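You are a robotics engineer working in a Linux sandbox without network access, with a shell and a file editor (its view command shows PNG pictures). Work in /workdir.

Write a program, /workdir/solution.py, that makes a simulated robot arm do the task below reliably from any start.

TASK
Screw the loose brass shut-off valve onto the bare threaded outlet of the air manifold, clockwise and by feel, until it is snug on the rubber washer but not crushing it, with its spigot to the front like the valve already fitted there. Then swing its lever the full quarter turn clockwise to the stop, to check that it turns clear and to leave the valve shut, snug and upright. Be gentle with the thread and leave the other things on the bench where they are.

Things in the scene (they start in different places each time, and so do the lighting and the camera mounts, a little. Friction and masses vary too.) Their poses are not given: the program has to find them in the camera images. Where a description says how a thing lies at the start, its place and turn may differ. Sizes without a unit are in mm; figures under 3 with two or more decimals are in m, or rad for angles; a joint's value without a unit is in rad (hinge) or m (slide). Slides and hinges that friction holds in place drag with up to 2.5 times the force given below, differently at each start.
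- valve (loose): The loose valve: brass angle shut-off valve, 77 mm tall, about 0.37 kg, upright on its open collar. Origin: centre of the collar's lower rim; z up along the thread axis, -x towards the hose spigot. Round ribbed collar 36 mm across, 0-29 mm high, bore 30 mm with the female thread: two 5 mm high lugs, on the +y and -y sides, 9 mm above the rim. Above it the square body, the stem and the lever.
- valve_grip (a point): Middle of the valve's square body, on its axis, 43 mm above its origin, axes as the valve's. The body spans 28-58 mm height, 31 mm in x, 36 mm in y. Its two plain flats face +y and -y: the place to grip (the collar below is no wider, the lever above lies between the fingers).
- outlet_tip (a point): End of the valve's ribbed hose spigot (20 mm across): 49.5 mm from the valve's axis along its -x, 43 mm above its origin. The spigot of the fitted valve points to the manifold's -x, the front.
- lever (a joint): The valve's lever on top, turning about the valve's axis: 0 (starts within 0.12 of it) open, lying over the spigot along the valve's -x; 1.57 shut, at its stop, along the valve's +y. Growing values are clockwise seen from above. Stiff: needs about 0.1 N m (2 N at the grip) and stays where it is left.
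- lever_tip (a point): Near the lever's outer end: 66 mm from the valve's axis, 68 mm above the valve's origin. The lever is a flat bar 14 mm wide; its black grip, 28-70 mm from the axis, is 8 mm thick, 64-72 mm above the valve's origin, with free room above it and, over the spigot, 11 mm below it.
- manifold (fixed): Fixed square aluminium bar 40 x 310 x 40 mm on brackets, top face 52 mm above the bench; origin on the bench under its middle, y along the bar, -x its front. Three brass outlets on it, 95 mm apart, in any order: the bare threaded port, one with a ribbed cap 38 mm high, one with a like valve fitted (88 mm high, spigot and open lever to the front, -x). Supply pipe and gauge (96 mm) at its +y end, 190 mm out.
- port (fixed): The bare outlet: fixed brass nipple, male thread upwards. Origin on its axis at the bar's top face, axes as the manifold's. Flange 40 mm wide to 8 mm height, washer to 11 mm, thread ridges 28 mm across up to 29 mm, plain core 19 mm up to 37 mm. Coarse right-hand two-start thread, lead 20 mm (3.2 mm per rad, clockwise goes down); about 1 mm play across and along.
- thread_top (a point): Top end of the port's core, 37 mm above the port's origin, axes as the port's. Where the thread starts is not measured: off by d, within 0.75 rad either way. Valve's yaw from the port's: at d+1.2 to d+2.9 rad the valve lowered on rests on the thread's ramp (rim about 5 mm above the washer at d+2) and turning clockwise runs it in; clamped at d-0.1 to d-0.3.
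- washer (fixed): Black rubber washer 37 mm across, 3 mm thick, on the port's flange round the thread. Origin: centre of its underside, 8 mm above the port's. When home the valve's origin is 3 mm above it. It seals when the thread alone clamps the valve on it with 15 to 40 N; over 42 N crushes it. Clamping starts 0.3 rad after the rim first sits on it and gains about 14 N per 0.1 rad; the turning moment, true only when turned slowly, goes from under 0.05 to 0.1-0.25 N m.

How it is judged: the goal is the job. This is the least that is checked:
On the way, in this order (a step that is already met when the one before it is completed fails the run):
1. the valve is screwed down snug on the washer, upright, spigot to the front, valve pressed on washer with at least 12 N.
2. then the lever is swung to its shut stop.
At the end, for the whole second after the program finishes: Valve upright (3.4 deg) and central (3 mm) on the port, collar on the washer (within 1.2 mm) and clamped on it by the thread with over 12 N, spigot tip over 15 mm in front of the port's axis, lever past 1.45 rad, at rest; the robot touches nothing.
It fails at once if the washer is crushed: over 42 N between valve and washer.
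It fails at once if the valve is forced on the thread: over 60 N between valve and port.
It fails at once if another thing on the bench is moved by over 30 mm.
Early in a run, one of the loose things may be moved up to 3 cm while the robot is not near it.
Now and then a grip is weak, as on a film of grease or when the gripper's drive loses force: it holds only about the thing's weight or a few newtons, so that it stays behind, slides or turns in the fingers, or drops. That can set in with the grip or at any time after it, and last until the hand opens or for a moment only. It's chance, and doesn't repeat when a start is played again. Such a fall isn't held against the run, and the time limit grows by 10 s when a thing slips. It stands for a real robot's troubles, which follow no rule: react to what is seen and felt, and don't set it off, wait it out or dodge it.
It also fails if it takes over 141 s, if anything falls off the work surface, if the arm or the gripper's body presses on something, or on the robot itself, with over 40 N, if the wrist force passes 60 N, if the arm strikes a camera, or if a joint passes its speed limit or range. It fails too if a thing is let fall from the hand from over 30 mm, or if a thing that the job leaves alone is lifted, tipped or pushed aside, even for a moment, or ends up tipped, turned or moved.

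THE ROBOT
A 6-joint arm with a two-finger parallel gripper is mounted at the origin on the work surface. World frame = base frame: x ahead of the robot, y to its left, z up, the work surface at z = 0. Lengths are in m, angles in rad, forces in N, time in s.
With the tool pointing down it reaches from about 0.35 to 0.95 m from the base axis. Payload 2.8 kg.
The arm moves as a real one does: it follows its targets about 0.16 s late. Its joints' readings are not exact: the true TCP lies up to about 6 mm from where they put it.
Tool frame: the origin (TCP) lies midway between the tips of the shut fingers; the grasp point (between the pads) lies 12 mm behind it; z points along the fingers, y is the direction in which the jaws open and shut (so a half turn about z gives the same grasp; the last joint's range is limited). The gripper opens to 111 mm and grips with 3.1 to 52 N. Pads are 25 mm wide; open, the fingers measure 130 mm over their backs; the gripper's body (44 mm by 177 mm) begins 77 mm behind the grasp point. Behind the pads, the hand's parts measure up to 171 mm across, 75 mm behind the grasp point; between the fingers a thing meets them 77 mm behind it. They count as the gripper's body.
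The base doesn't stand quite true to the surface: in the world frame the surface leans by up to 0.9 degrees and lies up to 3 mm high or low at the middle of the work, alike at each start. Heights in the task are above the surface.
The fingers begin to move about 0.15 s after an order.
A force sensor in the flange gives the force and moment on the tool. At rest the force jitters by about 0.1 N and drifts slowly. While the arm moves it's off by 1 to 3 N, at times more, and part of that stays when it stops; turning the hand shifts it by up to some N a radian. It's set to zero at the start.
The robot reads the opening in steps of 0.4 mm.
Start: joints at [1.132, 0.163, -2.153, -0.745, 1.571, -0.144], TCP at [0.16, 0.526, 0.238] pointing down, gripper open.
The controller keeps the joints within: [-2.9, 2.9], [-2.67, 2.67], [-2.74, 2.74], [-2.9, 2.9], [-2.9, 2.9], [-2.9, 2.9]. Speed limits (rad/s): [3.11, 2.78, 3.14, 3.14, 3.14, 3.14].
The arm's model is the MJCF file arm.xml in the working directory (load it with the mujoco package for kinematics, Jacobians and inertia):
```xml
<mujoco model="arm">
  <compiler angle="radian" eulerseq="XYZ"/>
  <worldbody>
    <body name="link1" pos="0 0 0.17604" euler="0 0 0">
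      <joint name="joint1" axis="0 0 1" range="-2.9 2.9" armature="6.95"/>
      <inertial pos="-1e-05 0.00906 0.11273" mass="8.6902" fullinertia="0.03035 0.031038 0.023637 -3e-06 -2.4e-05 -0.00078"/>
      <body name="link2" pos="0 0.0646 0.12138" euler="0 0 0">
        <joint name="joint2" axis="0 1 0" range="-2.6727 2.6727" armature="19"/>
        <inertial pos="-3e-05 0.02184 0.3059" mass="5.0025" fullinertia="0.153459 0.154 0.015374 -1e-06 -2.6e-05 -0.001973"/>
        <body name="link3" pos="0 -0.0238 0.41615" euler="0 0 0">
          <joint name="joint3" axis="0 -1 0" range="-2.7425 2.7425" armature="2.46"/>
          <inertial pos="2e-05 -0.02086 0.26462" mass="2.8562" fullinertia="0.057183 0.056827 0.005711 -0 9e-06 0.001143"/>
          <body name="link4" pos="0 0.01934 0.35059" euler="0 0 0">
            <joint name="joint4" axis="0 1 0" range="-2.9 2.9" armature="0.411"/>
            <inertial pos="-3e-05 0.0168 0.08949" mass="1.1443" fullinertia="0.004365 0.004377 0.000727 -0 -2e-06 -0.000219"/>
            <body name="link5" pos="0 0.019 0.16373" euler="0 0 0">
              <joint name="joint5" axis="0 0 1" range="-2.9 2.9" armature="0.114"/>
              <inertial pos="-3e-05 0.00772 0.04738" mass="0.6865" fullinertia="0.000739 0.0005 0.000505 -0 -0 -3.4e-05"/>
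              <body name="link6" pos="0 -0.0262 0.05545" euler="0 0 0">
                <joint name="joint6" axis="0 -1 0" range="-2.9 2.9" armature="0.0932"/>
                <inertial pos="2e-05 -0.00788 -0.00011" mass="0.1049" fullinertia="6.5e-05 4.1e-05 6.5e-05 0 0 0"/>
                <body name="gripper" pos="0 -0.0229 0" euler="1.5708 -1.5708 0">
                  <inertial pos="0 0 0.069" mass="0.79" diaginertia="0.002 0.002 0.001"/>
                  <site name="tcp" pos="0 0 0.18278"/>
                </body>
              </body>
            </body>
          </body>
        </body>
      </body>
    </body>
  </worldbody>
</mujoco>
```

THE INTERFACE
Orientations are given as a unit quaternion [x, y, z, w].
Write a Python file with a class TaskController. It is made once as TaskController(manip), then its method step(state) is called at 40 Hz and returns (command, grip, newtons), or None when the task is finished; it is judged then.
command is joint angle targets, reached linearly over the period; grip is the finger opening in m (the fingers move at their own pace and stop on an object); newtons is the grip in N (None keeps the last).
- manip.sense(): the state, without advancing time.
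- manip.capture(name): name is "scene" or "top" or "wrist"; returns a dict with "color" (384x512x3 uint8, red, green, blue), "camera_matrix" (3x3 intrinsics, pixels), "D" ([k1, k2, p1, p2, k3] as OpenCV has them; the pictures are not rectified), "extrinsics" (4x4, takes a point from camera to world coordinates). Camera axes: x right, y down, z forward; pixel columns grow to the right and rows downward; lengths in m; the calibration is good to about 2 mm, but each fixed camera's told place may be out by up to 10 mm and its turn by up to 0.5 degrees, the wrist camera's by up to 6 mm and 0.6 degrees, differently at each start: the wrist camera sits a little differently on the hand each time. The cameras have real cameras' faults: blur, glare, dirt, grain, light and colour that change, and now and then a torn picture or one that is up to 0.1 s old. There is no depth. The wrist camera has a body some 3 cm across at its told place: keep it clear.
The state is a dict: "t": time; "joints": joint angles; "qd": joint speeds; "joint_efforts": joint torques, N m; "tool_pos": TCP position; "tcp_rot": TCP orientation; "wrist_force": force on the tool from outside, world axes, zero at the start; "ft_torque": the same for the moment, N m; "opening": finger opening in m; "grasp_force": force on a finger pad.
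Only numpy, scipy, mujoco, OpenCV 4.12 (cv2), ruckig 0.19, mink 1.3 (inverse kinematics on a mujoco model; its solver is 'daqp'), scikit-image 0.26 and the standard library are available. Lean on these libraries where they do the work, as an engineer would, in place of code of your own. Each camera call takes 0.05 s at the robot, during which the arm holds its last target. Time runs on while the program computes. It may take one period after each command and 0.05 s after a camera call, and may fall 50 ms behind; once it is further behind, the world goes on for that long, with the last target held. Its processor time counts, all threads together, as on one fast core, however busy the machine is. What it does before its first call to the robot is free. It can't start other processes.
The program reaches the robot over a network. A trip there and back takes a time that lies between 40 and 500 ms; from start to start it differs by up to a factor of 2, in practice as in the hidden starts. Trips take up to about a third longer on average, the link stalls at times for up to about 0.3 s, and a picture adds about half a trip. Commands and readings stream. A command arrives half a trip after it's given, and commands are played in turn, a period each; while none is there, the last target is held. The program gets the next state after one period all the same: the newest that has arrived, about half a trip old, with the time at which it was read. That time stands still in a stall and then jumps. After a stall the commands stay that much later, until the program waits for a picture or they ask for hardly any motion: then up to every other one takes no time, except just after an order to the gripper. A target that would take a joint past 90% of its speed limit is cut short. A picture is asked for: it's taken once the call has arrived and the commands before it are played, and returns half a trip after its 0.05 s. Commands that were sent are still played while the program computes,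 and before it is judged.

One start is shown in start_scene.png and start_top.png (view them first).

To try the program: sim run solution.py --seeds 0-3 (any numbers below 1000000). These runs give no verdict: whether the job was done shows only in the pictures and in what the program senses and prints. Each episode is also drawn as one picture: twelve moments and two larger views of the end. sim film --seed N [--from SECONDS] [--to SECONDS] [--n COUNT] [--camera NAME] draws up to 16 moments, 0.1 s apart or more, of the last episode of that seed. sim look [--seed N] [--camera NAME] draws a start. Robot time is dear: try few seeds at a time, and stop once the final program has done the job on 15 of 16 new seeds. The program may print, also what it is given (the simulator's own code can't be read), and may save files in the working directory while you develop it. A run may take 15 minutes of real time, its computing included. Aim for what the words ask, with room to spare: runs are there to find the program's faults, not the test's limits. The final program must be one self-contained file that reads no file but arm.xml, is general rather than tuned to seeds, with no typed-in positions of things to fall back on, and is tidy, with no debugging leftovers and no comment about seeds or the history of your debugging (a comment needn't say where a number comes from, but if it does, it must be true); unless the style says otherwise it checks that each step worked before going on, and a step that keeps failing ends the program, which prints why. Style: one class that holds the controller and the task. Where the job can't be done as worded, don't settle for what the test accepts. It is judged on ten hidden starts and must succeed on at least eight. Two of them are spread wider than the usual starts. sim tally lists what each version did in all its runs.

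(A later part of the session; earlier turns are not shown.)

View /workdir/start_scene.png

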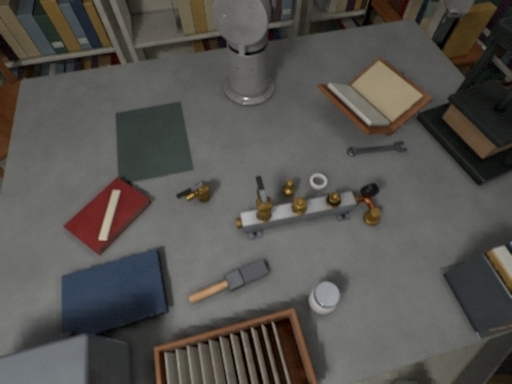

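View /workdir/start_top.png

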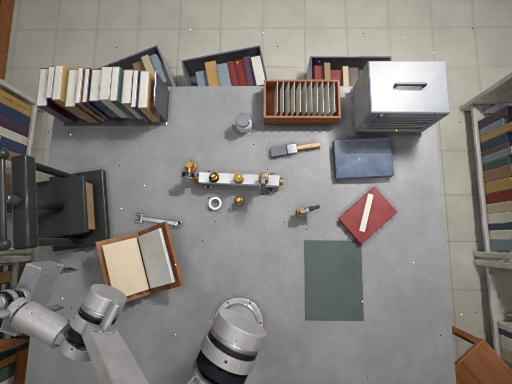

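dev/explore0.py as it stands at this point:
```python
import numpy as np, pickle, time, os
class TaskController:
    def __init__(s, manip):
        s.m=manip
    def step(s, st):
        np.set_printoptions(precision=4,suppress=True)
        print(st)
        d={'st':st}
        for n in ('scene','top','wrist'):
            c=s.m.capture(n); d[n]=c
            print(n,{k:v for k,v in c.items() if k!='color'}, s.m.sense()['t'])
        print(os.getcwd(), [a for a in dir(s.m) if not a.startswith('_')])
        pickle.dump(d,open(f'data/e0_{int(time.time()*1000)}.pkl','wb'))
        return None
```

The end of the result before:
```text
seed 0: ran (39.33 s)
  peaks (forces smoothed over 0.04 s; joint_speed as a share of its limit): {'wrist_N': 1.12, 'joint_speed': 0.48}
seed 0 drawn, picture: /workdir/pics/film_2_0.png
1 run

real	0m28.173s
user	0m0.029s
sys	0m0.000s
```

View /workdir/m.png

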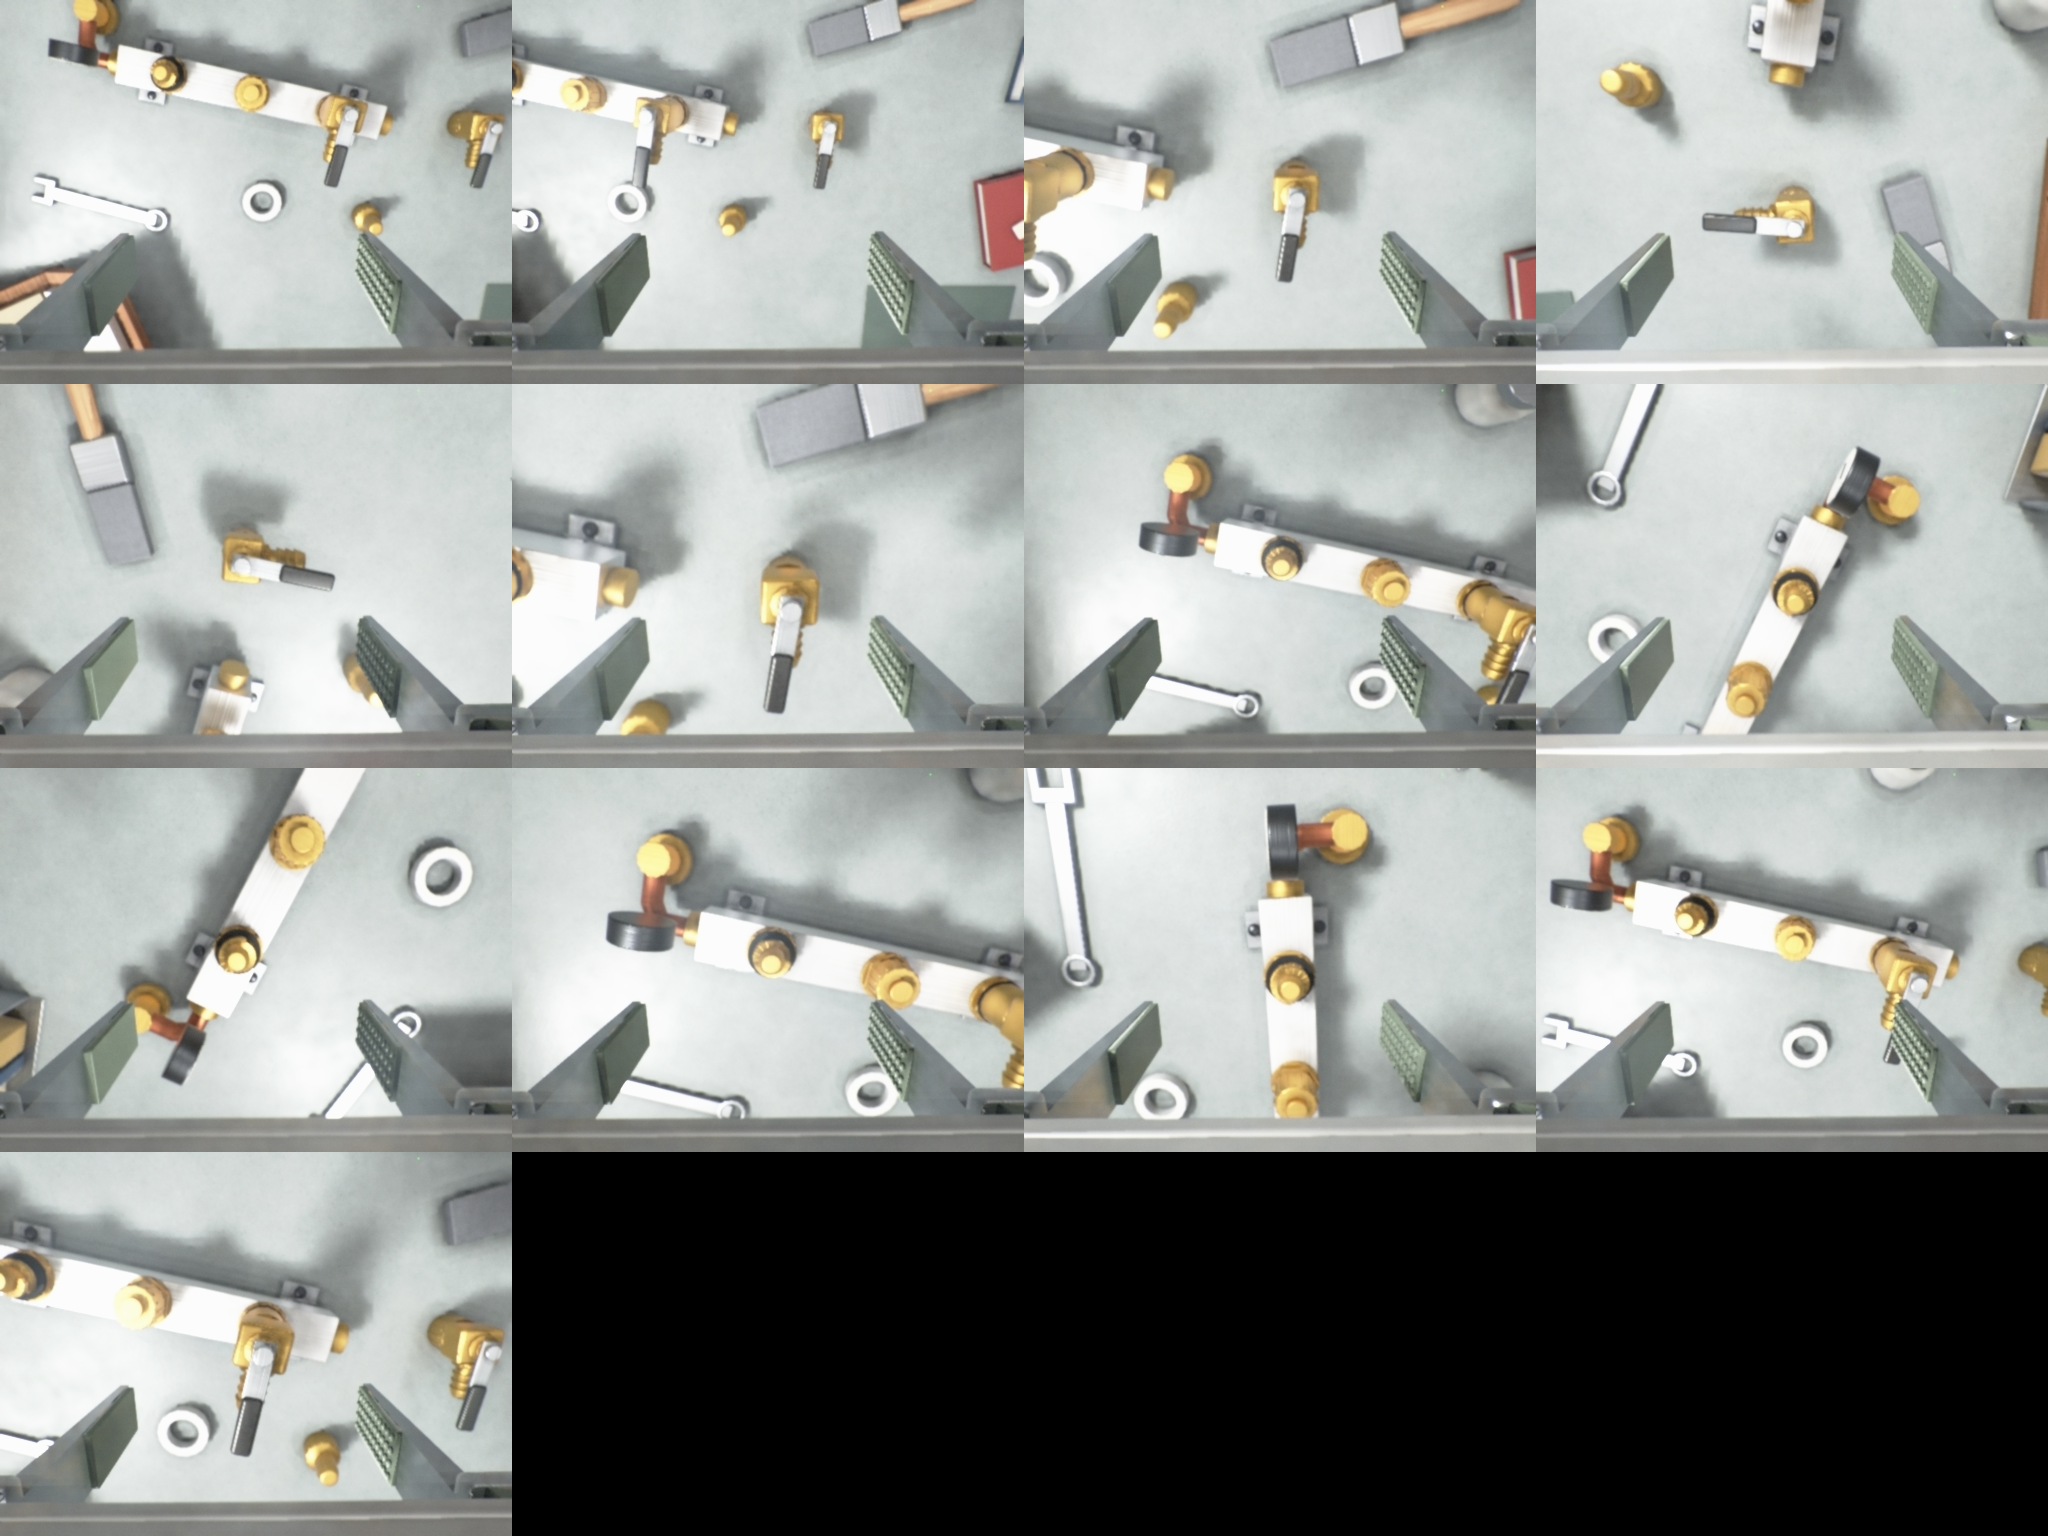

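```bash
cd /workdir; python -c "import matplotlib; print(matplotlib.__version__)"; cat > dev/plot.py <<'EOF'
import numpy as np,cv2
def plot(t,panels,fn='p.png',W=1500,H=170,marks=()):
    out=[]
    cols=[(0,0,220),(0,150,0),(220,0,0),(0,140,255),(160,0,160),(0,0,0)]
    for name,Y in panels:
        Y=np.array(Y,float).reshape(len(t),-1); im=np.full((H,W,3),255,np.uint8)
        lo,hi=np.nanmin(Y),np.nanmax(Y); hi+=1e-9
        X=70+(t-t.min())/(t.max()-t.min())*(W-80)
        for v in np.linspace(lo,hi,5):
            y=int(H-12-(v-lo)/(hi-lo)*(H-24)); cv2.line(im,(70,y),(W,y),(225,)*3); cv2.putText(im,f'{v:.4g}',(0,y+4),0,.4,(0,0,0))
        for v in np.linspace(t.min(),t.max(),16):
            x=int(70+(v-t.min())/(t.max()-t.min())*(W-80)); cv2.line(im,(x,0),(x,H),(225,)*3); cv2.putText(im,f'{v:.1f}',(x-20,H-1),0,.35,(0,0,0))
        for k in range(Y.shape[1]):
            cv2.polylines(im,[np.c_[X,H-12-(Y[:,k]-lo)/(hi-lo)*(H-24)].astype(np.int32)],False,cols[k%6],1,cv2.LINE_AA)
        cv2.putText(im,name,(80,14),0,.5,(0,0,0)); out.append(im)
    cv2.imwrite(fn,np.vstack(out))
EOF
cat > dev/t1.py <<'EOF'
import pickle,glob,numpy as np,cv2,sys
sys.path.insert(0,'dev');from plot import plot
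from scipy.spatial.transform import Rotation as R
np.set_printoptions(precision=4,suppress=True)
d=pickle.load(open(sorted(glob.glob('data/e1_*'))[-1],'rb'))
L=d['log'];g=lambda k:np.array([l[k] for l in L]);t=g('t')
plot(t,[('F',g('wrist_force')),('M',g('ft_torque')),('Mz',g('ft_torque')[:,2]),('yaw',g('cmd')[:,3]),('pos',np.c_[g('tool_pos'),g('cmd')[:,:3]]),('dt',np.r_[0,np.diff(t)])])
W=[p for p in d['pics'] if p['name']=='wrist']
for p in W:
    st=p['st'];T=np.eye(4);T[:3,:3]=R.from_quat(st['tcp_rot']).as_matrix();T[:3,3]=st['tool_pos']
    print(st['t'],(st['tool_pos']-p['cmd'][:3])*1e3,(np.linalg.inv(T)@p['extrinsics'])[:3,3]*1e3)
cr=lambda i,x,y:cv2.resize(W[i]['color'][y-90:y+90,x-75:x+75,::-1],None,fx=3.4,fy=3.4,interpolation=cv2.INTER_CUBIC)
cv2.imwrite('m.png',np.vstack([np.hstack([cr(5,275,250),cr(3,230,220),cr(12,260,220)]),np.hstack([cr(10,265,210),cr(9,260,190),cr(12,120,150)])]))
EOF
python dev/t1.py
```

View /workdir/m.png

View /workdir/p.png

View /workdir/pics/film_2_0.png

```text
4.8167 [-0.3446  0.4961  0.0163] [  71.3583    7.1582 -162.4672]
6.9083 [-0.03    0.3513  0.3239] [  71.6155    7.1261 -161.8281]
8.8667 [ 0.22   -0.1395  0.1533] [  72.1672    7.3388 -162.6962]
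11.2917 [-0.0031 -0.0421 -0.0356] [  71.7387    7.1568 -162.1289]
14.7 [-0.0047 -0.0378 -0.0405] [  71.7453    7.1029 -162.1333]
17.1583 [-0.006  -0.0391  0.1519] [  71.7627    7.189  -162.7427]
20.6667 [ 0.221  -0.7267  0.3302] [  71.5854    7.1614 -162.7005]
23.3167 [0.2429 0.3136 0.215 ] [  71.7057    7.9394 -162.6795]
26.8417 [-0.0897  0.2461 -0.056 ] [  71.779     6.7341 -162.1291]
29.1917 [-0.0977  0.2447  0.0255] [  71.7299    7.1828 -162.2539]
32.125 [-0.0741  0.2492 -0.4115] [  71.8968    7.4541 -162.5165]
34.3917 [ 0.1351  0.1036 -0.0605] [  71.8438    6.9817 -161.9679]
36.2833 [0.0326 0.2241 0.1653] [  71.7417    7.1471 -162.6569]
Traceback (most recent call last):
  File "<string>", line 1, in <module>
    import matplotlib; print(matplotlib.__version__)
    ^^^^^^^^^^^^^^^^^
ModuleNotFoundError: No module named 'matplotlib'
```

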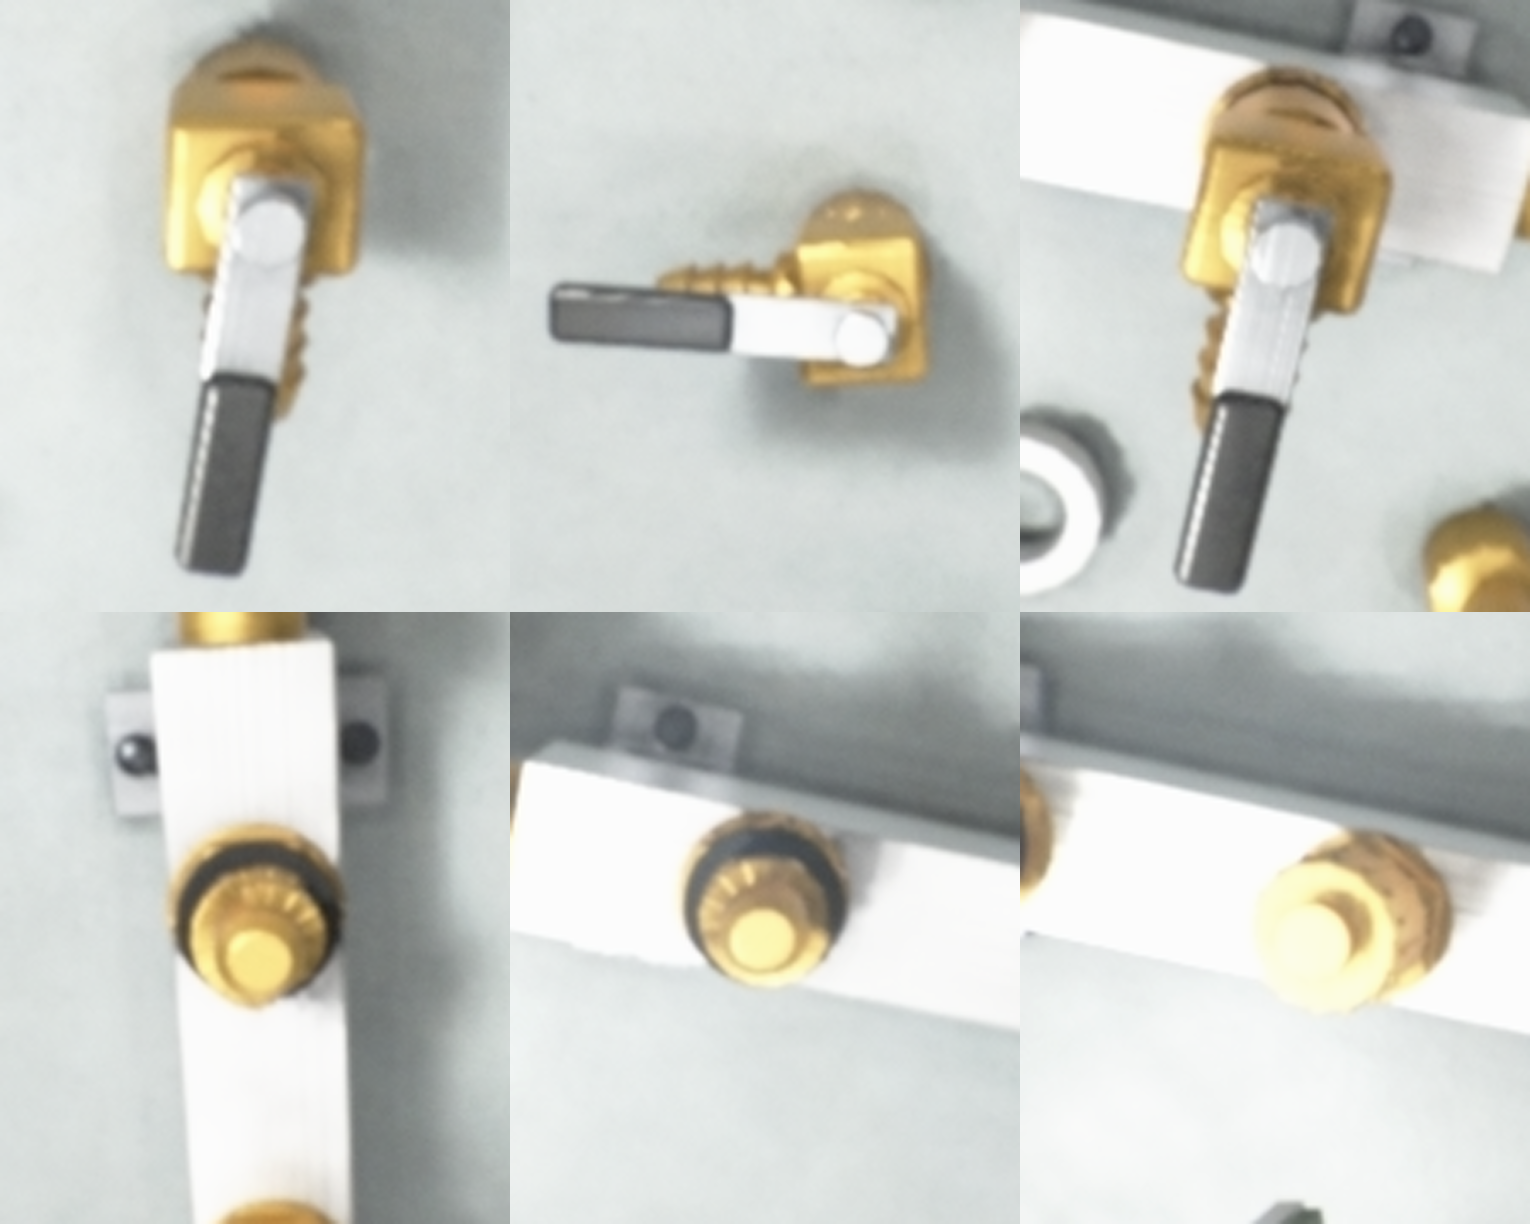

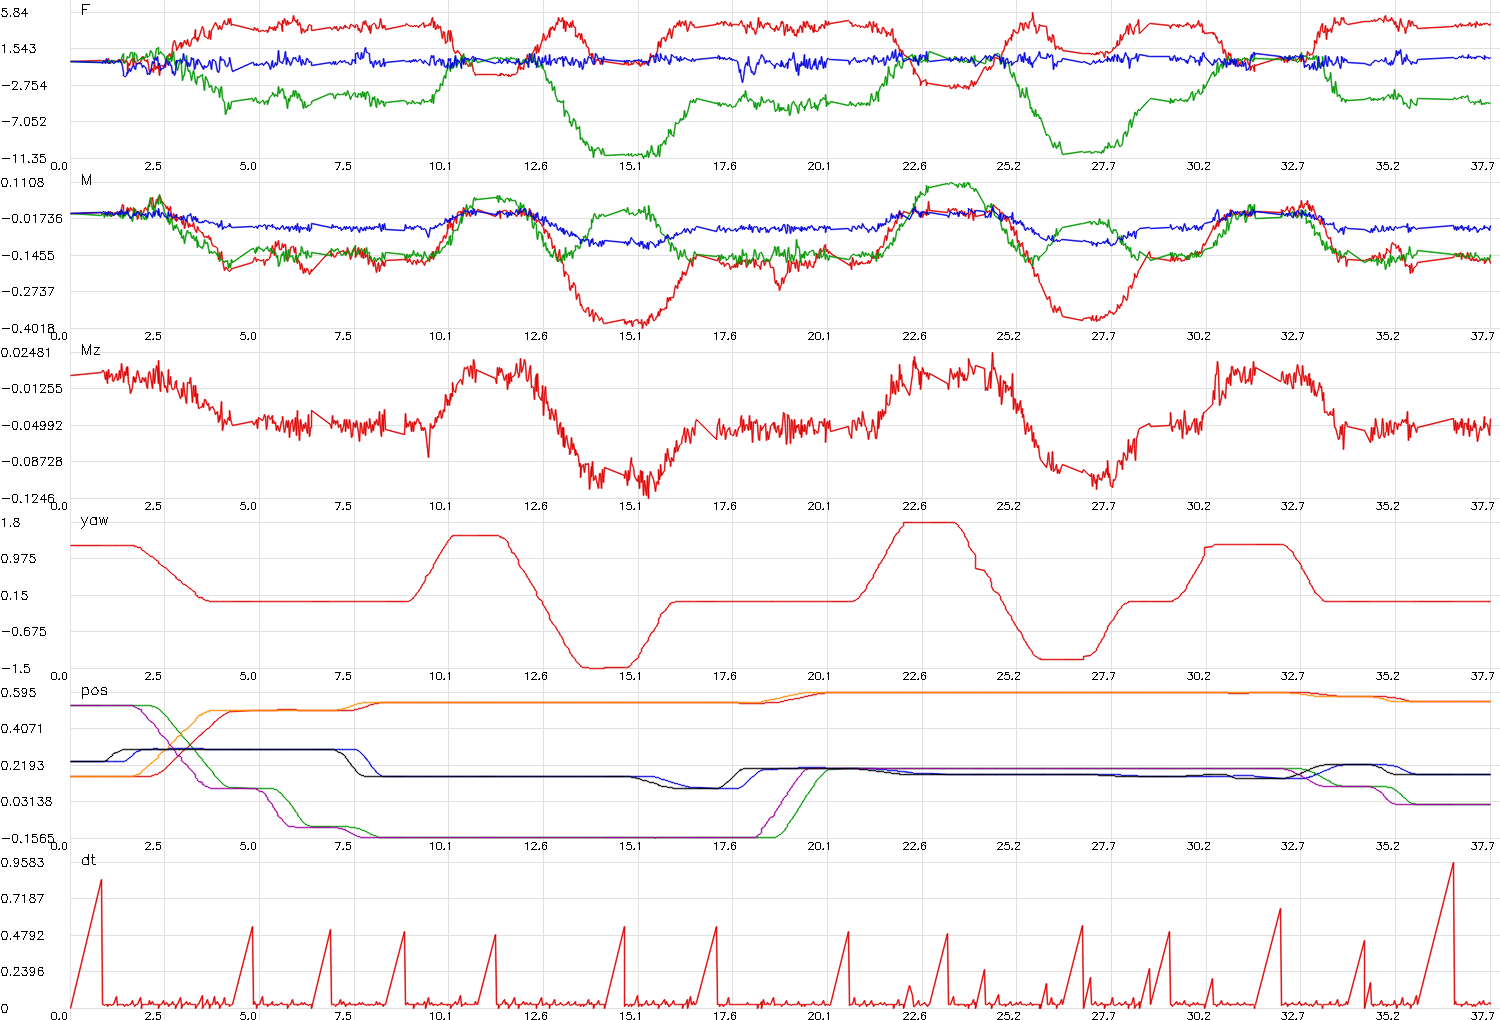

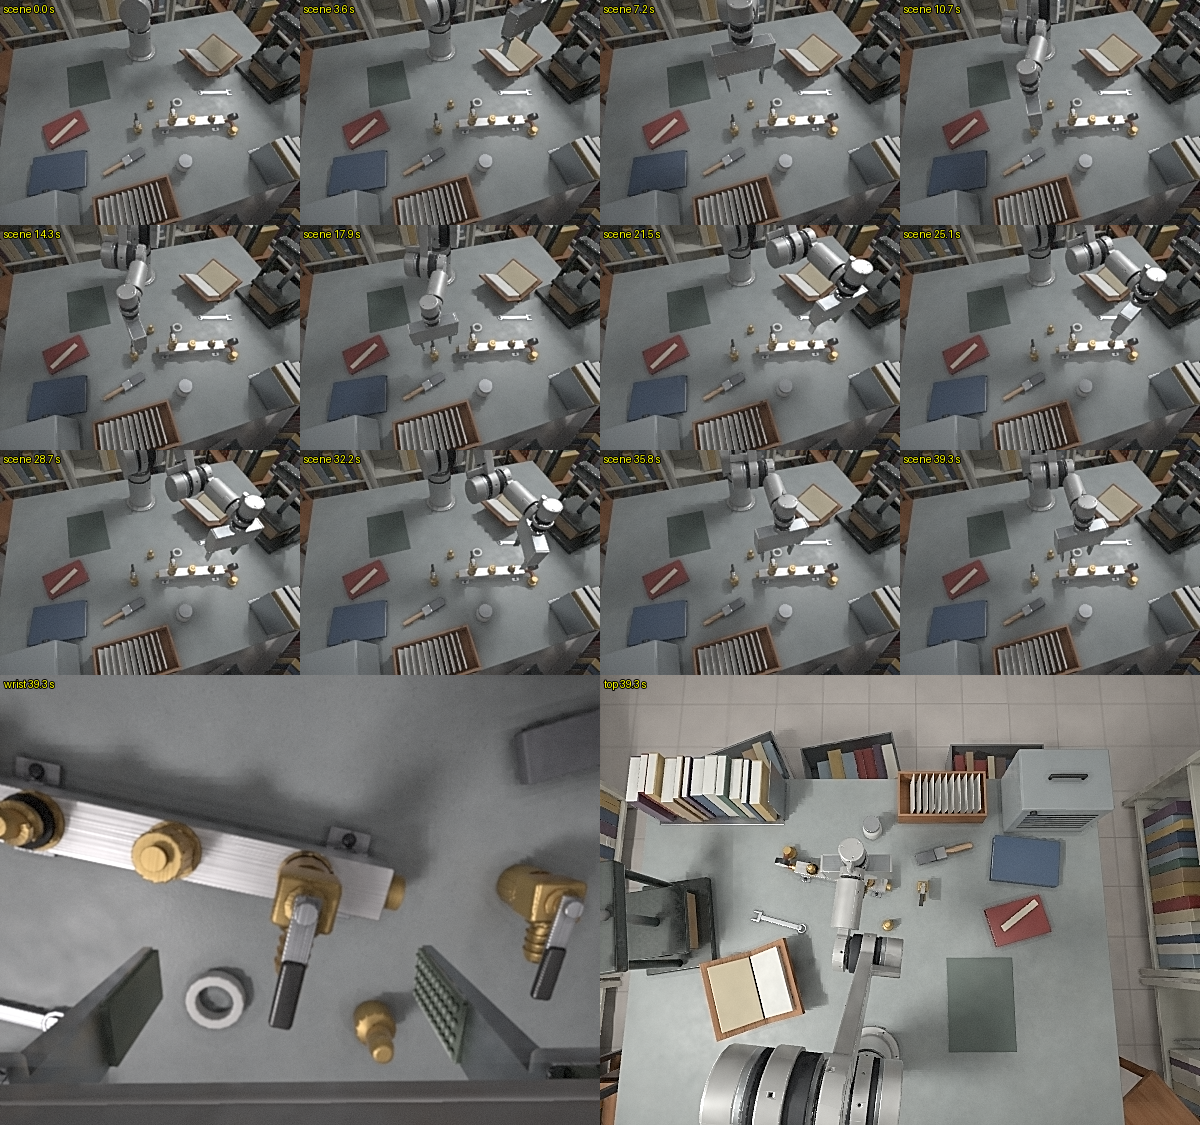

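```bash
cd /workdir; rm data/e0*; sed -i '/print/d' dev/explore0.py; sim run dev/explore0.py --seeds 0-13 | grep -c ran; cat > dev/t2.py <<'EOF'
import pickle,glob,numpy as np,cv2
fs=sorted(glob.glob('data/e0*'))
def ortho(c,h):
    X,Y=np.meshgrid(np.arange(.9,.25,-.003),np.arange(.5,-.5,-.003),indexing='ij')
    P=np.c_[X.ravel(),Y.ravel(),np.full(X.size,h)];E=np.linalg.inv(c['extrinsics'])
    uv=cv2.projectPoints(P,cv2.Rodrigues(E[:3,:3])[0],E[:3,3],c['camera_matrix'],c['D'])[0].reshape(*X.shape,2).astype('f4')
    return cv2.remap(c['color'],uv,None,cv2.INTER_LINEAR)[...,::-1]
im=[]
for f in fs:
    d=pickle.load(open(f,'rb')); im+= [ortho(d['top'],.06),ortho(d['scene'],.06)]
while len(im)%6: im.append(im[0]*0)
cv2.imwrite('m.png',np.vstack([np.hstack(im[i:i+6]) for i in range(0,len(im),6)]))
EOF
python dev/t2.py
```

View /workdir/m.png

```text
14
```

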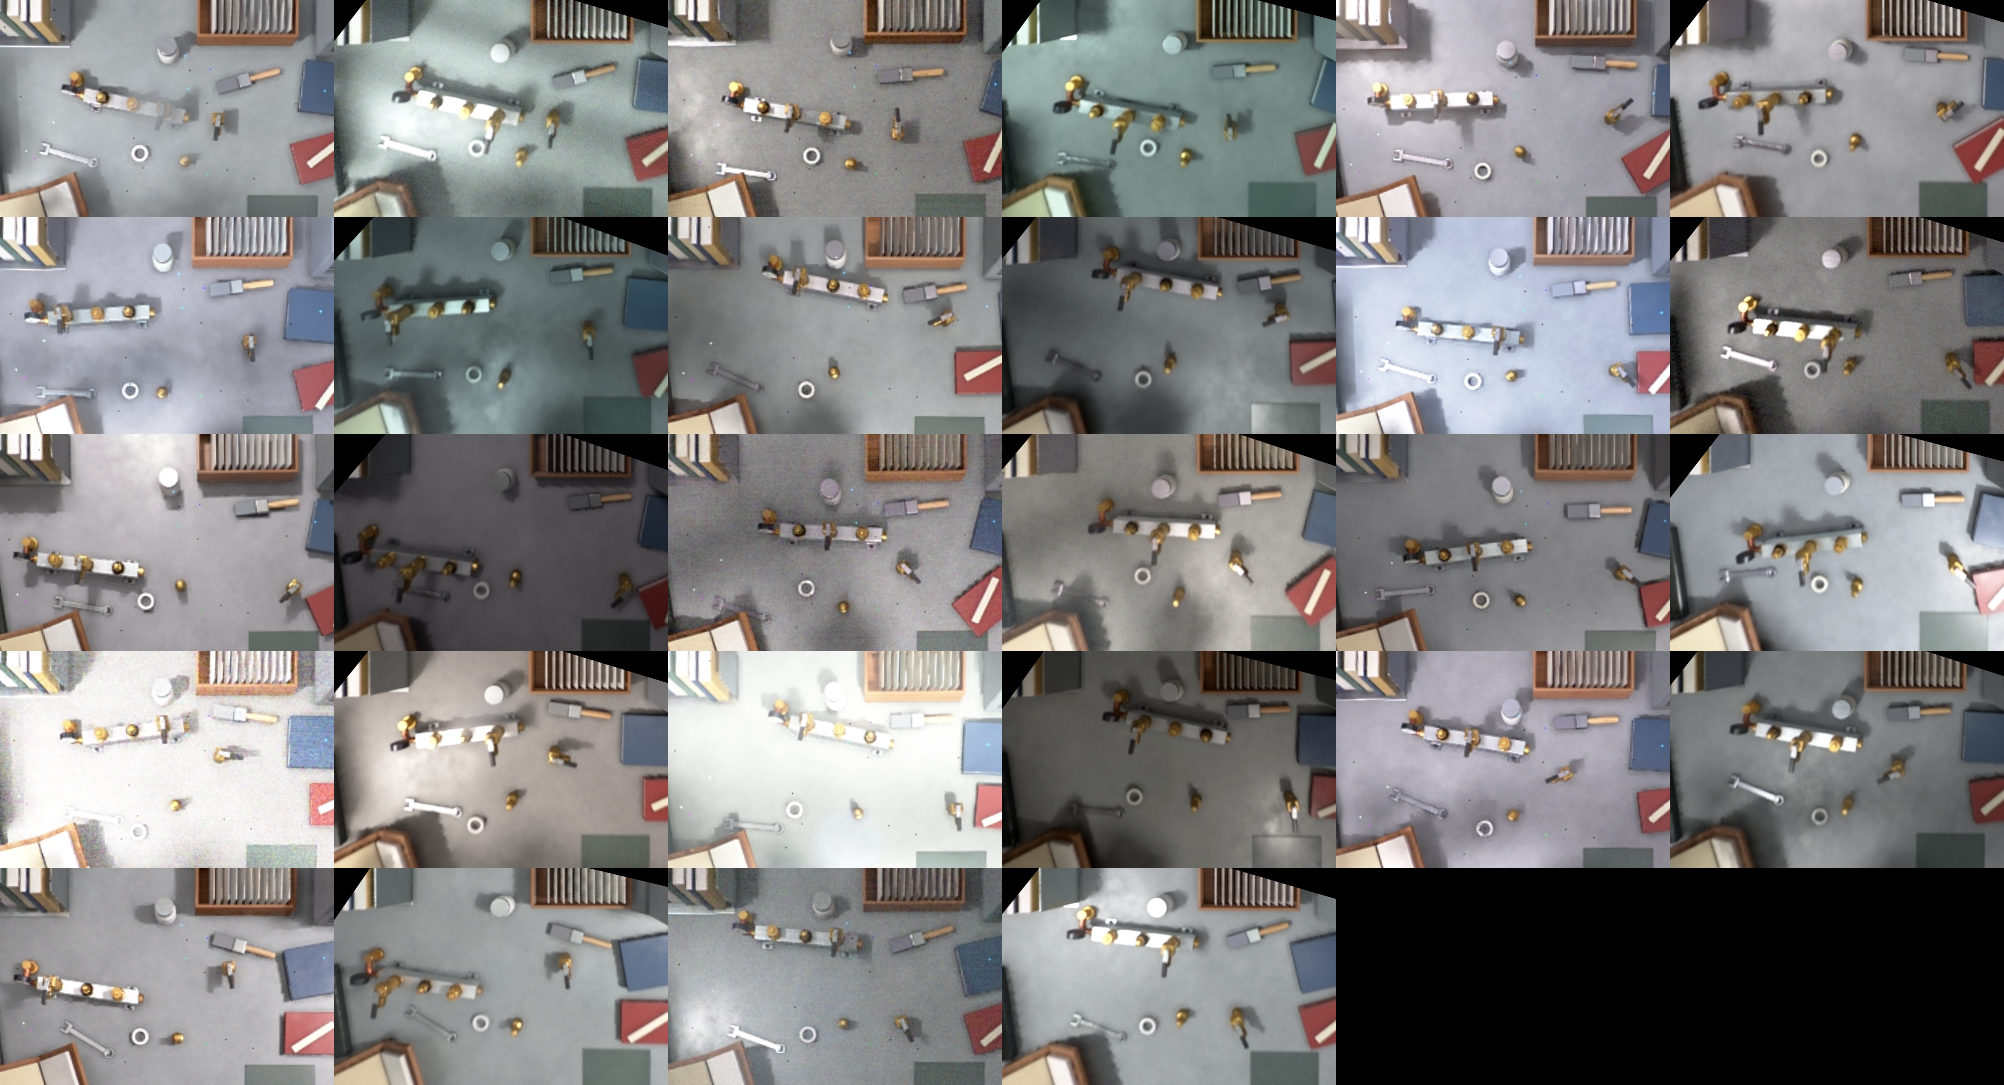

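```bash
cd /workdir; cat > dev/vis.py <<'EOF'
import cv2, numpy as np
from types import SimpleNamespace
from itertools import permutations
from scipy.ndimage import map_coordinates, maximum_filter
from scipy.optimize import least_squares
from scipy.spatial.transform import Rotation
cv2.setNumThreads(1)
MM=1e-3
PLAIN,BRASS,BLACK=0,1,2
BAR_TOP=.052; PITCH=.095; SEAT=.011
class Vis:
    def __init__(self):
        self.mount=np.zeros(6)
        c,b=self.cylinder,self.box
        self.flange=[(c(20,0,8),BRASS),(c(18.5,8,11),BLACK)]
        self.port_parts=self.flange+[(c(13.5,11,27),BRASS),(c(9.5,27,37),BRASS)]
        self.cap_parts=[(c(20,0,8),BRASS),(c(18,8,32),BRASS)]
        spigot=c(9.5,15,49.5)[:,[2,1,0]]*[-1,1,1]+[0,0,.043]
        self.body_parts=[(c(18,0,29),BRASS),(spigot,BRASS),(b(-15.5,15.5,18,28,58,2),BRASS)]
        self.lever_parts=[(b(-28,9,7,66,70,.3),PLAIN),(c(6.5,70,77),PLAIN),(b(-70,-28,7,64,72,1.5),BLACK)]
    @staticmethod
    def cylinder(r,z0,z1):
        a=np.linspace(0,2*np.pi,32,endpoint=False)
        return MM*np.array([(r*np.cos(t),r*np.sin(t),z) for z in (z0,z1) for t in a])
    @staticmethod
    def box(x0,x1,hw,z0,z1,r):
        ball=np.array([(i,j,k) for i in (-1,0,1) for j in (-1,0,1) for k in (-1,0,1) if i or j or k],float)
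        ball*=r/np.linalg.norm(ball,axis=1,keepdims=True)
        return MM*np.vstack([[x0+r if i<0 else x1-r,j*(hw-r),z0+r if k<0 else z1-r]+ball[(ball*[i,j,k]>=0).all(1)] for i in (-1,1) for j in (-1,1) for k in (-1,1)])
    @staticmethod
    def placed(parts,pos,yaw=0.,tilt=(0.,0.)):
        rot=(Rotation.from_rotvec([*tilt,0])*Rotation.from_rotvec([0,0,yaw])).as_matrix()
        return [(v@rot.T+pos,k) for v,k in parts]
    def valve_shape(self,p):
        return self.placed(self.body_parts,p[:3],p[3],p[5:7])+self.placed(self.lever_parts,p[:3],p[3]-p[4],p[5:7])
    def port_shape(self,p): return self.placed(self.port_parts,p[:3])
    @staticmethod
    def outlet(p,slot): return p[:3]+slot*PITCH*np.array([-np.sin(p[3]),np.cos(p[3]),0])
    def manifold_shape(self,p,order):
        port,cap,fit=(self.outlet(p,s) for s in order)
        return self.placed(self.port_parts,port)+self.placed(self.cap_parts,cap)+self.placed(self.flange,fit)+self.placed(self.body_parts+self.lever_parts,fit+[0,0,SEAT],p[3])
    def prepare(self,shot,on_hand):
        K=np.array(shot['camera_matrix'])
        rgb=cv2.undistort(cv2.medianBlur(shot['color'],3) if not on_hand else shot['color'],K,np.array(shot['D'])).astype(np.float32)
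        px=rgb[40:-40:4,40:-40:4].reshape(-1,3)
        px=px[px.max(1)<=np.percentile(px.max(1),80)]
        gain=np.median((px.mean(1,keepdims=True)+1)/(px+1),axis=0)
        r,g,b=cv2.split(rgb*gain.astype(np.float32))
        level=float(np.median(px))+1
        grey=(r+g+b)/3
        yellow=(g-b)-0.3*np.abs(r-g)
        blur=lambda im,s: cv2.GaussianBlur(im,(0,0),s)
        ground=cv2.medianBlur(np.clip(grey,0,255).astype(np.uint8),51).astype(np.float32)+5
        brass=np.clip((blur(yellow,.8)/(blur(grey,.8)+.2*level)-.08)/.25,0,1)
        black=np.clip((.9-blur(np.maximum(r,g),.6)/ground)/.45,0,1)
        return SimpleNamespace(K=K,pose=np.array(shot['extrinsics']),on_hand=on_hand,brass=brass,black=black*(1-brass),
             chroma=blur((r+g)/2-b,.7)/level,grey=blur(grey,.6)/level,rgb=rgb)
    def project(self,view,pts,mount=None):
        cam=(pts-view.pose[:3,3])@view.pose[:3,:3]
        if view.on_hand:
            m=self.mount if mount is None else mount
            cam=(cam-m[:3])@cv2.Rodrigues(m[3:])[0]
        return cam[...,:2]/np.maximum(cam[...,2:],.01)*np.diag(view.K)[:2]+view.K[:2,2]
    def plan(self,views,layer,xs,ys,z):
        pts=np.stack(np.broadcast_arrays(xs[:,None],ys[None],z),-1)
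        return np.mean([cv2.remap(getattr(v,layer),self.project(v,pts).astype(np.float32),None,cv2.INTER_LINEAR) for v in views],0)
    def sweep(self,layers,cell,yaws):
        """layers: (map, [(x,y,weight)])"""
        out=[]
        for yaw in yaws:
            c,s=np.cos(yaw),np.sin(yaw); tot=0
            for im,spots in layers:
                for x,y,w in spots:
                    M=np.array([[1,0,-(s*x+c*y)/cell],[0,1,-(c*x-s*y)/cell]])
                    tot=tot+w*cv2.warpAffine(im,M,im.shape[::-1])
            out.append(tot)
        return np.array(out)
    def blobs(self,views,xs,ys,z):
        cell=xs[1]-xs[0]; m=self.plan(views,'brass',xs,ys,z)
        return cv2.GaussianBlur(m,(0,0),.010/cell)-cv2.GaussianBlur(m,(0,0),.028/cell)
    def search_manifold(self,views,xs,ys,yaws):
        sat=lambda m:np.sqrt(np.maximum(m,0))
        sc=self.sweep([(sat(self.blobs(views,xs,ys,.075)),[(0,-PITCH,1),(0,0,1),(0,PITCH,1)]),(sat(self.blobs(views,xs,ys,.035)),[(0,-.163,.7),(.05,.19,.7)])],xs[1]-xs[0],yaws)
        k,i,j=np.unravel_index(sc.argmax(),sc.shape)
        return np.array([xs[i],ys[j],BAR_TOP,yaws[k]]),sc.max()
    def search_valve(self,views,xs,ys,manifold,z=0.):
        cell=xs[1]-xs[0]; yaws=np.arange(-np.pi,np.pi,np.pi/24)
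        blur=lambda m:cv2.GaussianBlur(m,(0,0),.003/cell)
        grip=[(x,y,w/3) for x in (-.035,-.049,-.063) for y,w in ((0,1),(-.016,-.5),(.016,-.5))]
        lever=self.sweep([(blur(self.plan(views,'black',xs,ys,z+.069)),grip)],cell,yaws)
        body=np.maximum(self.blobs(views,xs,ys,z+.04),0)
        sc=body*(np.maximum(lever.max(0),0)+.1)
        if manifold is not None:
            dx,dy=xs[:,None]-manifold[0],ys[None]-manifold[1]; c,s=np.cos(manifold[3]),np.sin(manifold[3])
            u,v=c*dx+s*dy,c*dy-s*dx
            sc[((abs(u)<.05)&(abs(v)<.18))|((abs(u-.02)<.07)&(abs(v-.19)<.04))]=0
        pk=np.argwhere((sc==maximum_filter(sc,int(.06/cell)))&(sc>0))
        pk=sorted(pk,key=lambda ij:-sc[tuple(ij)])[:3]
        return [(np.array([xs[i],ys[j],z,yaws[lever[:,i,j].argmax()],0,0,0]),sc[i,j]) for i,j in pk]
    def render(self,view,parts):
        label=np.zeros(view.grey.shape,np.uint8); hulls=[]
        for n,(verts,_) in enumerate(parts):
            uv=self.project(view,verts)
            idx=cv2.convexHull(uv.astype(np.float32),returnPoints=False)[:,0]
            cv2.fillConvexPoly(label,np.round(uv[idx]*16).astype(np.int32),n+1,shift=4)
            hulls.append((idx,uv[idx]))
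        return label,hulls
    def match_edges(self,view,parts,reach):
        label,hulls=self.render(view,parts)
        kinds=np.array([PLAIN]+[k for _,k in parts]); rows=[]; base=0
        for n,(idx,uv) in enumerate(hulls):
            d=np.roll(uv,-1,0)-uv; L=np.linalg.norm(d,axis=1); cum=np.r_[0,np.cumsum(L)]
            s=np.arange(0,cum[-1],2.5); k=np.searchsorted(cum,s,'right')-1; f=(s-cum[k])/L[k]
            rows.append(np.c_[base+idx[k],base+np.roll(idx,-1)[k],f,uv[k]+f[:,None]*d[k],d[k,1]/L[k],-d[k,0]/L[k],np.full(len(k),n+1)])
            base+=len(parts[n][0])
        rows=np.vstack(rows); uv,nrm=rows[:,3:5],rows[:,5:7]
        along=lambda im,off,order:map_coordinates(im,(uv[:,None]+nrm[:,None]*off[:,None])[...,::-1].transpose(2,0,1),order=order,mode='nearest')
        inner,outer=along(label,np.array([-1.5,1.5]),0).T
        ki,ko=kinds[inner],kinds[outer]
        h,w=label.shape
        use=(inner==rows[:,7])&(outer<inner)&(ki!=ko)&(uv>4).all(1)&(uv<[w-5,h-45]).all(1)
        off=np.arange(-reach-1,reach+1.01,.5)
        dark=(ki==BLACK)|(ko==BLACK)
        sign=np.where(dark,np.where(ki==BLACK,1,-1),np.where(ki==BRASS,-1,1))
        prof=np.where(dark[:,None],along(view.grey,off,1),along(view.chroma,off,1))*sign[:,None]
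        grad=(prof[:,2:]-prof[:,:-2]); off=off[1:-1]
        k=1+(grad*np.exp(-.5*(off/reach)**2))[:,1:-1].argmax(1); r=np.arange(len(k))
        a,b,c=grad[r,k-1],grad[r,k],grad[r,k+1]
        shift=off[k]+.25*(a-c)/np.minimum(a-2*b+c,-1e-6)
        found=use&(b>=a)&(b>=c)&(b>.025)
        return SimpleNamespace(i=rows[found,0].astype(int),j=rows[found,1].astype(int),f=rows[found,2:3],normal=nrm[found],
            target=(uv+nrm*shift[:,None])[found],weight=np.sqrt(np.minimum(b[found]/.12,1)),support=(found&(abs(shift)<1.5)).sum()/max(use.sum(),30),part=rows[found,7],shift=shift[found])
    def fit(self,views,shape,guess,spread,reaches=(8,5,3,2.5),calibrate=False):
        n=len(guess); x0=np.r_[guess,self.mount] if calibrate else np.array(guess)
        spread=np.r_[spread,[.004]*3,[.007]*3] if calibrate else np.array(spread)
        def res(z):
            x=x0+z*spread; verts=np.vstack([v for v,_ in shape(x[:n])]); out=[]
            for v,e in zip(views,edges):
                uv=self.project(v,verts[e.i]*(1-e.f)+verts[e.j]*e.f,x[n:] if calibrate else None)
                out.append(((uv-e.target)*e.normal).sum(1)*e.weight)
            r=np.concatenate(out); scale=reach/4
            return np.r_[.5*np.sign(r)*scale*np.sqrt(np.log1p((r/scale)**2)),.5*z]
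        z=np.zeros(len(x0))
        for reach in reaches:
            edges=[self.match_edges(v,shape((x0+z*spread)[:n]),reach) for v in views]
            z=least_squares(res,z,max_nfev=8,diff_step=None,ftol=1e-3).x
            if calibrate: self.mount=(x0+z*spread)[n:]
        x=(x0+z*spread)[:n]
        return x,[self.match_edges(v,shape(x),3).support for v in views]
    def overlay(self,view,parts,Z=4,half=75):
        e=self.match_edges(view,parts,3); verts=np.vstack([v for v,_ in parts])
        al=self.project(view,verts); c=((al.min(0)+al.max(0))/2).astype(int)-half
        im=cv2.warpAffine(view.rgb[...,::-1],np.array([[Z,0,-c[0]*Z],[0,Z,-c[1]*Z]],float),(int(2*half*Z),)*2,flags=cv2.INTER_CUBIC).clip(0,255).astype(np.uint8).copy()
        uv=self.project(view,verts[e.i]*(1-e.f)+verts[e.j]*e.f)
        for a,b in zip(uv,e.target):
            cv2.circle(im,tuple(((b-c)*Z).round().astype(int)),1,(255,0,0),-1); cv2.circle(im,tuple(((a-c)*Z).round().astype(int)),1,(0,0,255),-1)
        return im
EOF
cat > dev/t3.py <<'EOF'
import pickle,glob,sys,time;sys.path.insert(0,'dev');from vis import *
np.set_printoptions(precision=3,suppress=True)
V=Vis();ims=[]
xs,ys=np.arange(.25,.95,.004),np.arange(-.6,.6,.004)
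for f in sorted(glob.glob('data/e0*')):
    d=pickle.load(open(f,'rb'));t=time.process_time()
    vs=[V.prepare(d[n],False) for n in('top','scene')]
    m,s=V.search_manifold(vs,xs,ys,np.arange(-np.pi,np.pi,.05));c=V.search_valve(vs,xs,ys,m)
    print(m,round(s,2),[(p[[0,1,3]],round(float(s),3)) for p,s in c],round(time.process_time()-t,2))
    ims.append(np.dstack([V.plan(vs,'black',xs,ys,.06),V.plan(vs[:1],'brass',xs,ys,.06),V.plan(vs[1:],'brass',xs,ys,.06)])[::-1,::-1]*255)
ims.append(ims[0]*0)
cv2.imwrite('m.png',np.vstack([np.hstack(ims[i:i+5]) for i in range(0,15,5)]))
EOF
python dev/t3.py
```

View /workdir/m.png

```text
[ 0.578  0.1    0.052 -0.242] 1.66 [(array([ 0.542, -0.156, -0.131]), 0.133), (array([0.882, 0.424, 0.262]), 0.042), (array([ 0.914, -0.116,  0.131]), 0.042)] 0.29
[ 0.558  0.12   0.052 -0.192] 2.6 [(array([ 0.414, -0.044,  1.178]), 0.108), (array([0.81 , 0.424, 1.178]), 0.107), (array([ 0.798, -0.104, -0.916]), 0.102)] 0.27
[0.606 0.184 0.052 0.058] 2.36 [(array([ 0.558, -0.32 ,  2.094]), 0.24), (array([ 0.458, -0.048,  0.654]), 0.088), (array([ 0.854, -0.108, -3.142]), 0.032)] 0.25
[0.618 0.2   0.052 0.058] 1.89 [(array([ 0.55 , -0.268, -0.   ]), 0.068), (array([ 0.67 ,  0.352, -0.262]), 0.045), (array([0.794, 0.38 , 1.571]), 0.044)] 0.25
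[ 0.698  0.008  0.052 -0.192] 2.55 [(array([ 0.614, -0.34 , -1.047]), 0.171), (array([0.438, 0.008, 3.011]), 0.112), (array([ 0.79 ,  0.424, -2.225]), 0.059)] 0.26
[ 0.558  0.1    0.052 -0.092] 2.33 [(array([ 0.446, -0.348,  0.785]), 0.192), (array([ 0.438, -0.032,  2.356]), 0.086), (array([0.842, 0.416, 0.524]), 0.064)] 0.23
[ 0.514  0.24   0.052 -0.142] 2.81 [(array([ 0.446, -0.38 , -0.654]), 0.242), (array([ 0.458, -0.036,  0.262]), 0.12), (array([ 0.47 ,  0.292, -0.131]), 0.117)] 0.23
[ 0.61   0.016  0.052 -0.042] 2.28 [(array([ 0.506, -0.204,  0.785]), 0.109), (array([ 0.386, -0.016,  3.011]), 0.051), (array([ 0.786, -0.244,  1.833]), 0.043)] 0.23
[0.558 0.08  0.052 0.108] 2.36 [(array([ 0.494, -0.36 ,  1.702]), 0.116), (array([ 0.406, -0.048, -3.142]), 0.072), (array([0.822, 0.412, 0.785]), 0.043)] 0.23
[0.654 0.1   0.052 0.108] 1.9 [(array([ 0.586, -0.16 ,  1.178]), 0.117), (array([ 0.442, -0.028,  2.356]), 0.095), (array([0.798, 0.424, 1.309]), 0.054)] 0.24
[ 0.666 -0.016  0.052 -0.192] 2.2 [(array([ 0.434, -0.368, -0.   ]), 0.106), (array([ 0.438, -0.076, -3.011]), 0.082), (array([ 0.834,  0.412, -0.524]), 0.053)] 0.24
[ 0.638  0.092  0.052 -0.142] 2.39 [(array([ 0.542, -0.184, -1.047]), 0.127), (array([0.818, 0.428, 1.047]), 0.068), (array([0.802, 0.36 , 1.571]), 0.056)] 0.24
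[ 0.538  0.236  0.052 -0.142] 2.11 [(array([ 0.614, -0.196, -0.   ]), 0.093), (array([ 0.398, -0.04 , -1.178]), 0.052), (array([0.818, 0.404, 0.654]), 0.035)] 0.25
[ 0.686  0.084  0.052 -0.142] 1.86 [(array([ 0.442, -0.204,  0.393]), 0.209), (array([0.818, 0.416, 0.916]), 0.062), (array([ 0.438, -0.032,  2.356]), 0.057)] 0.25
[ WARN:0@3.834] global loadsave.cpp:1063 imwrite_ Unsupported depth image for selected encoder is fallbacked to CV_8U.
```

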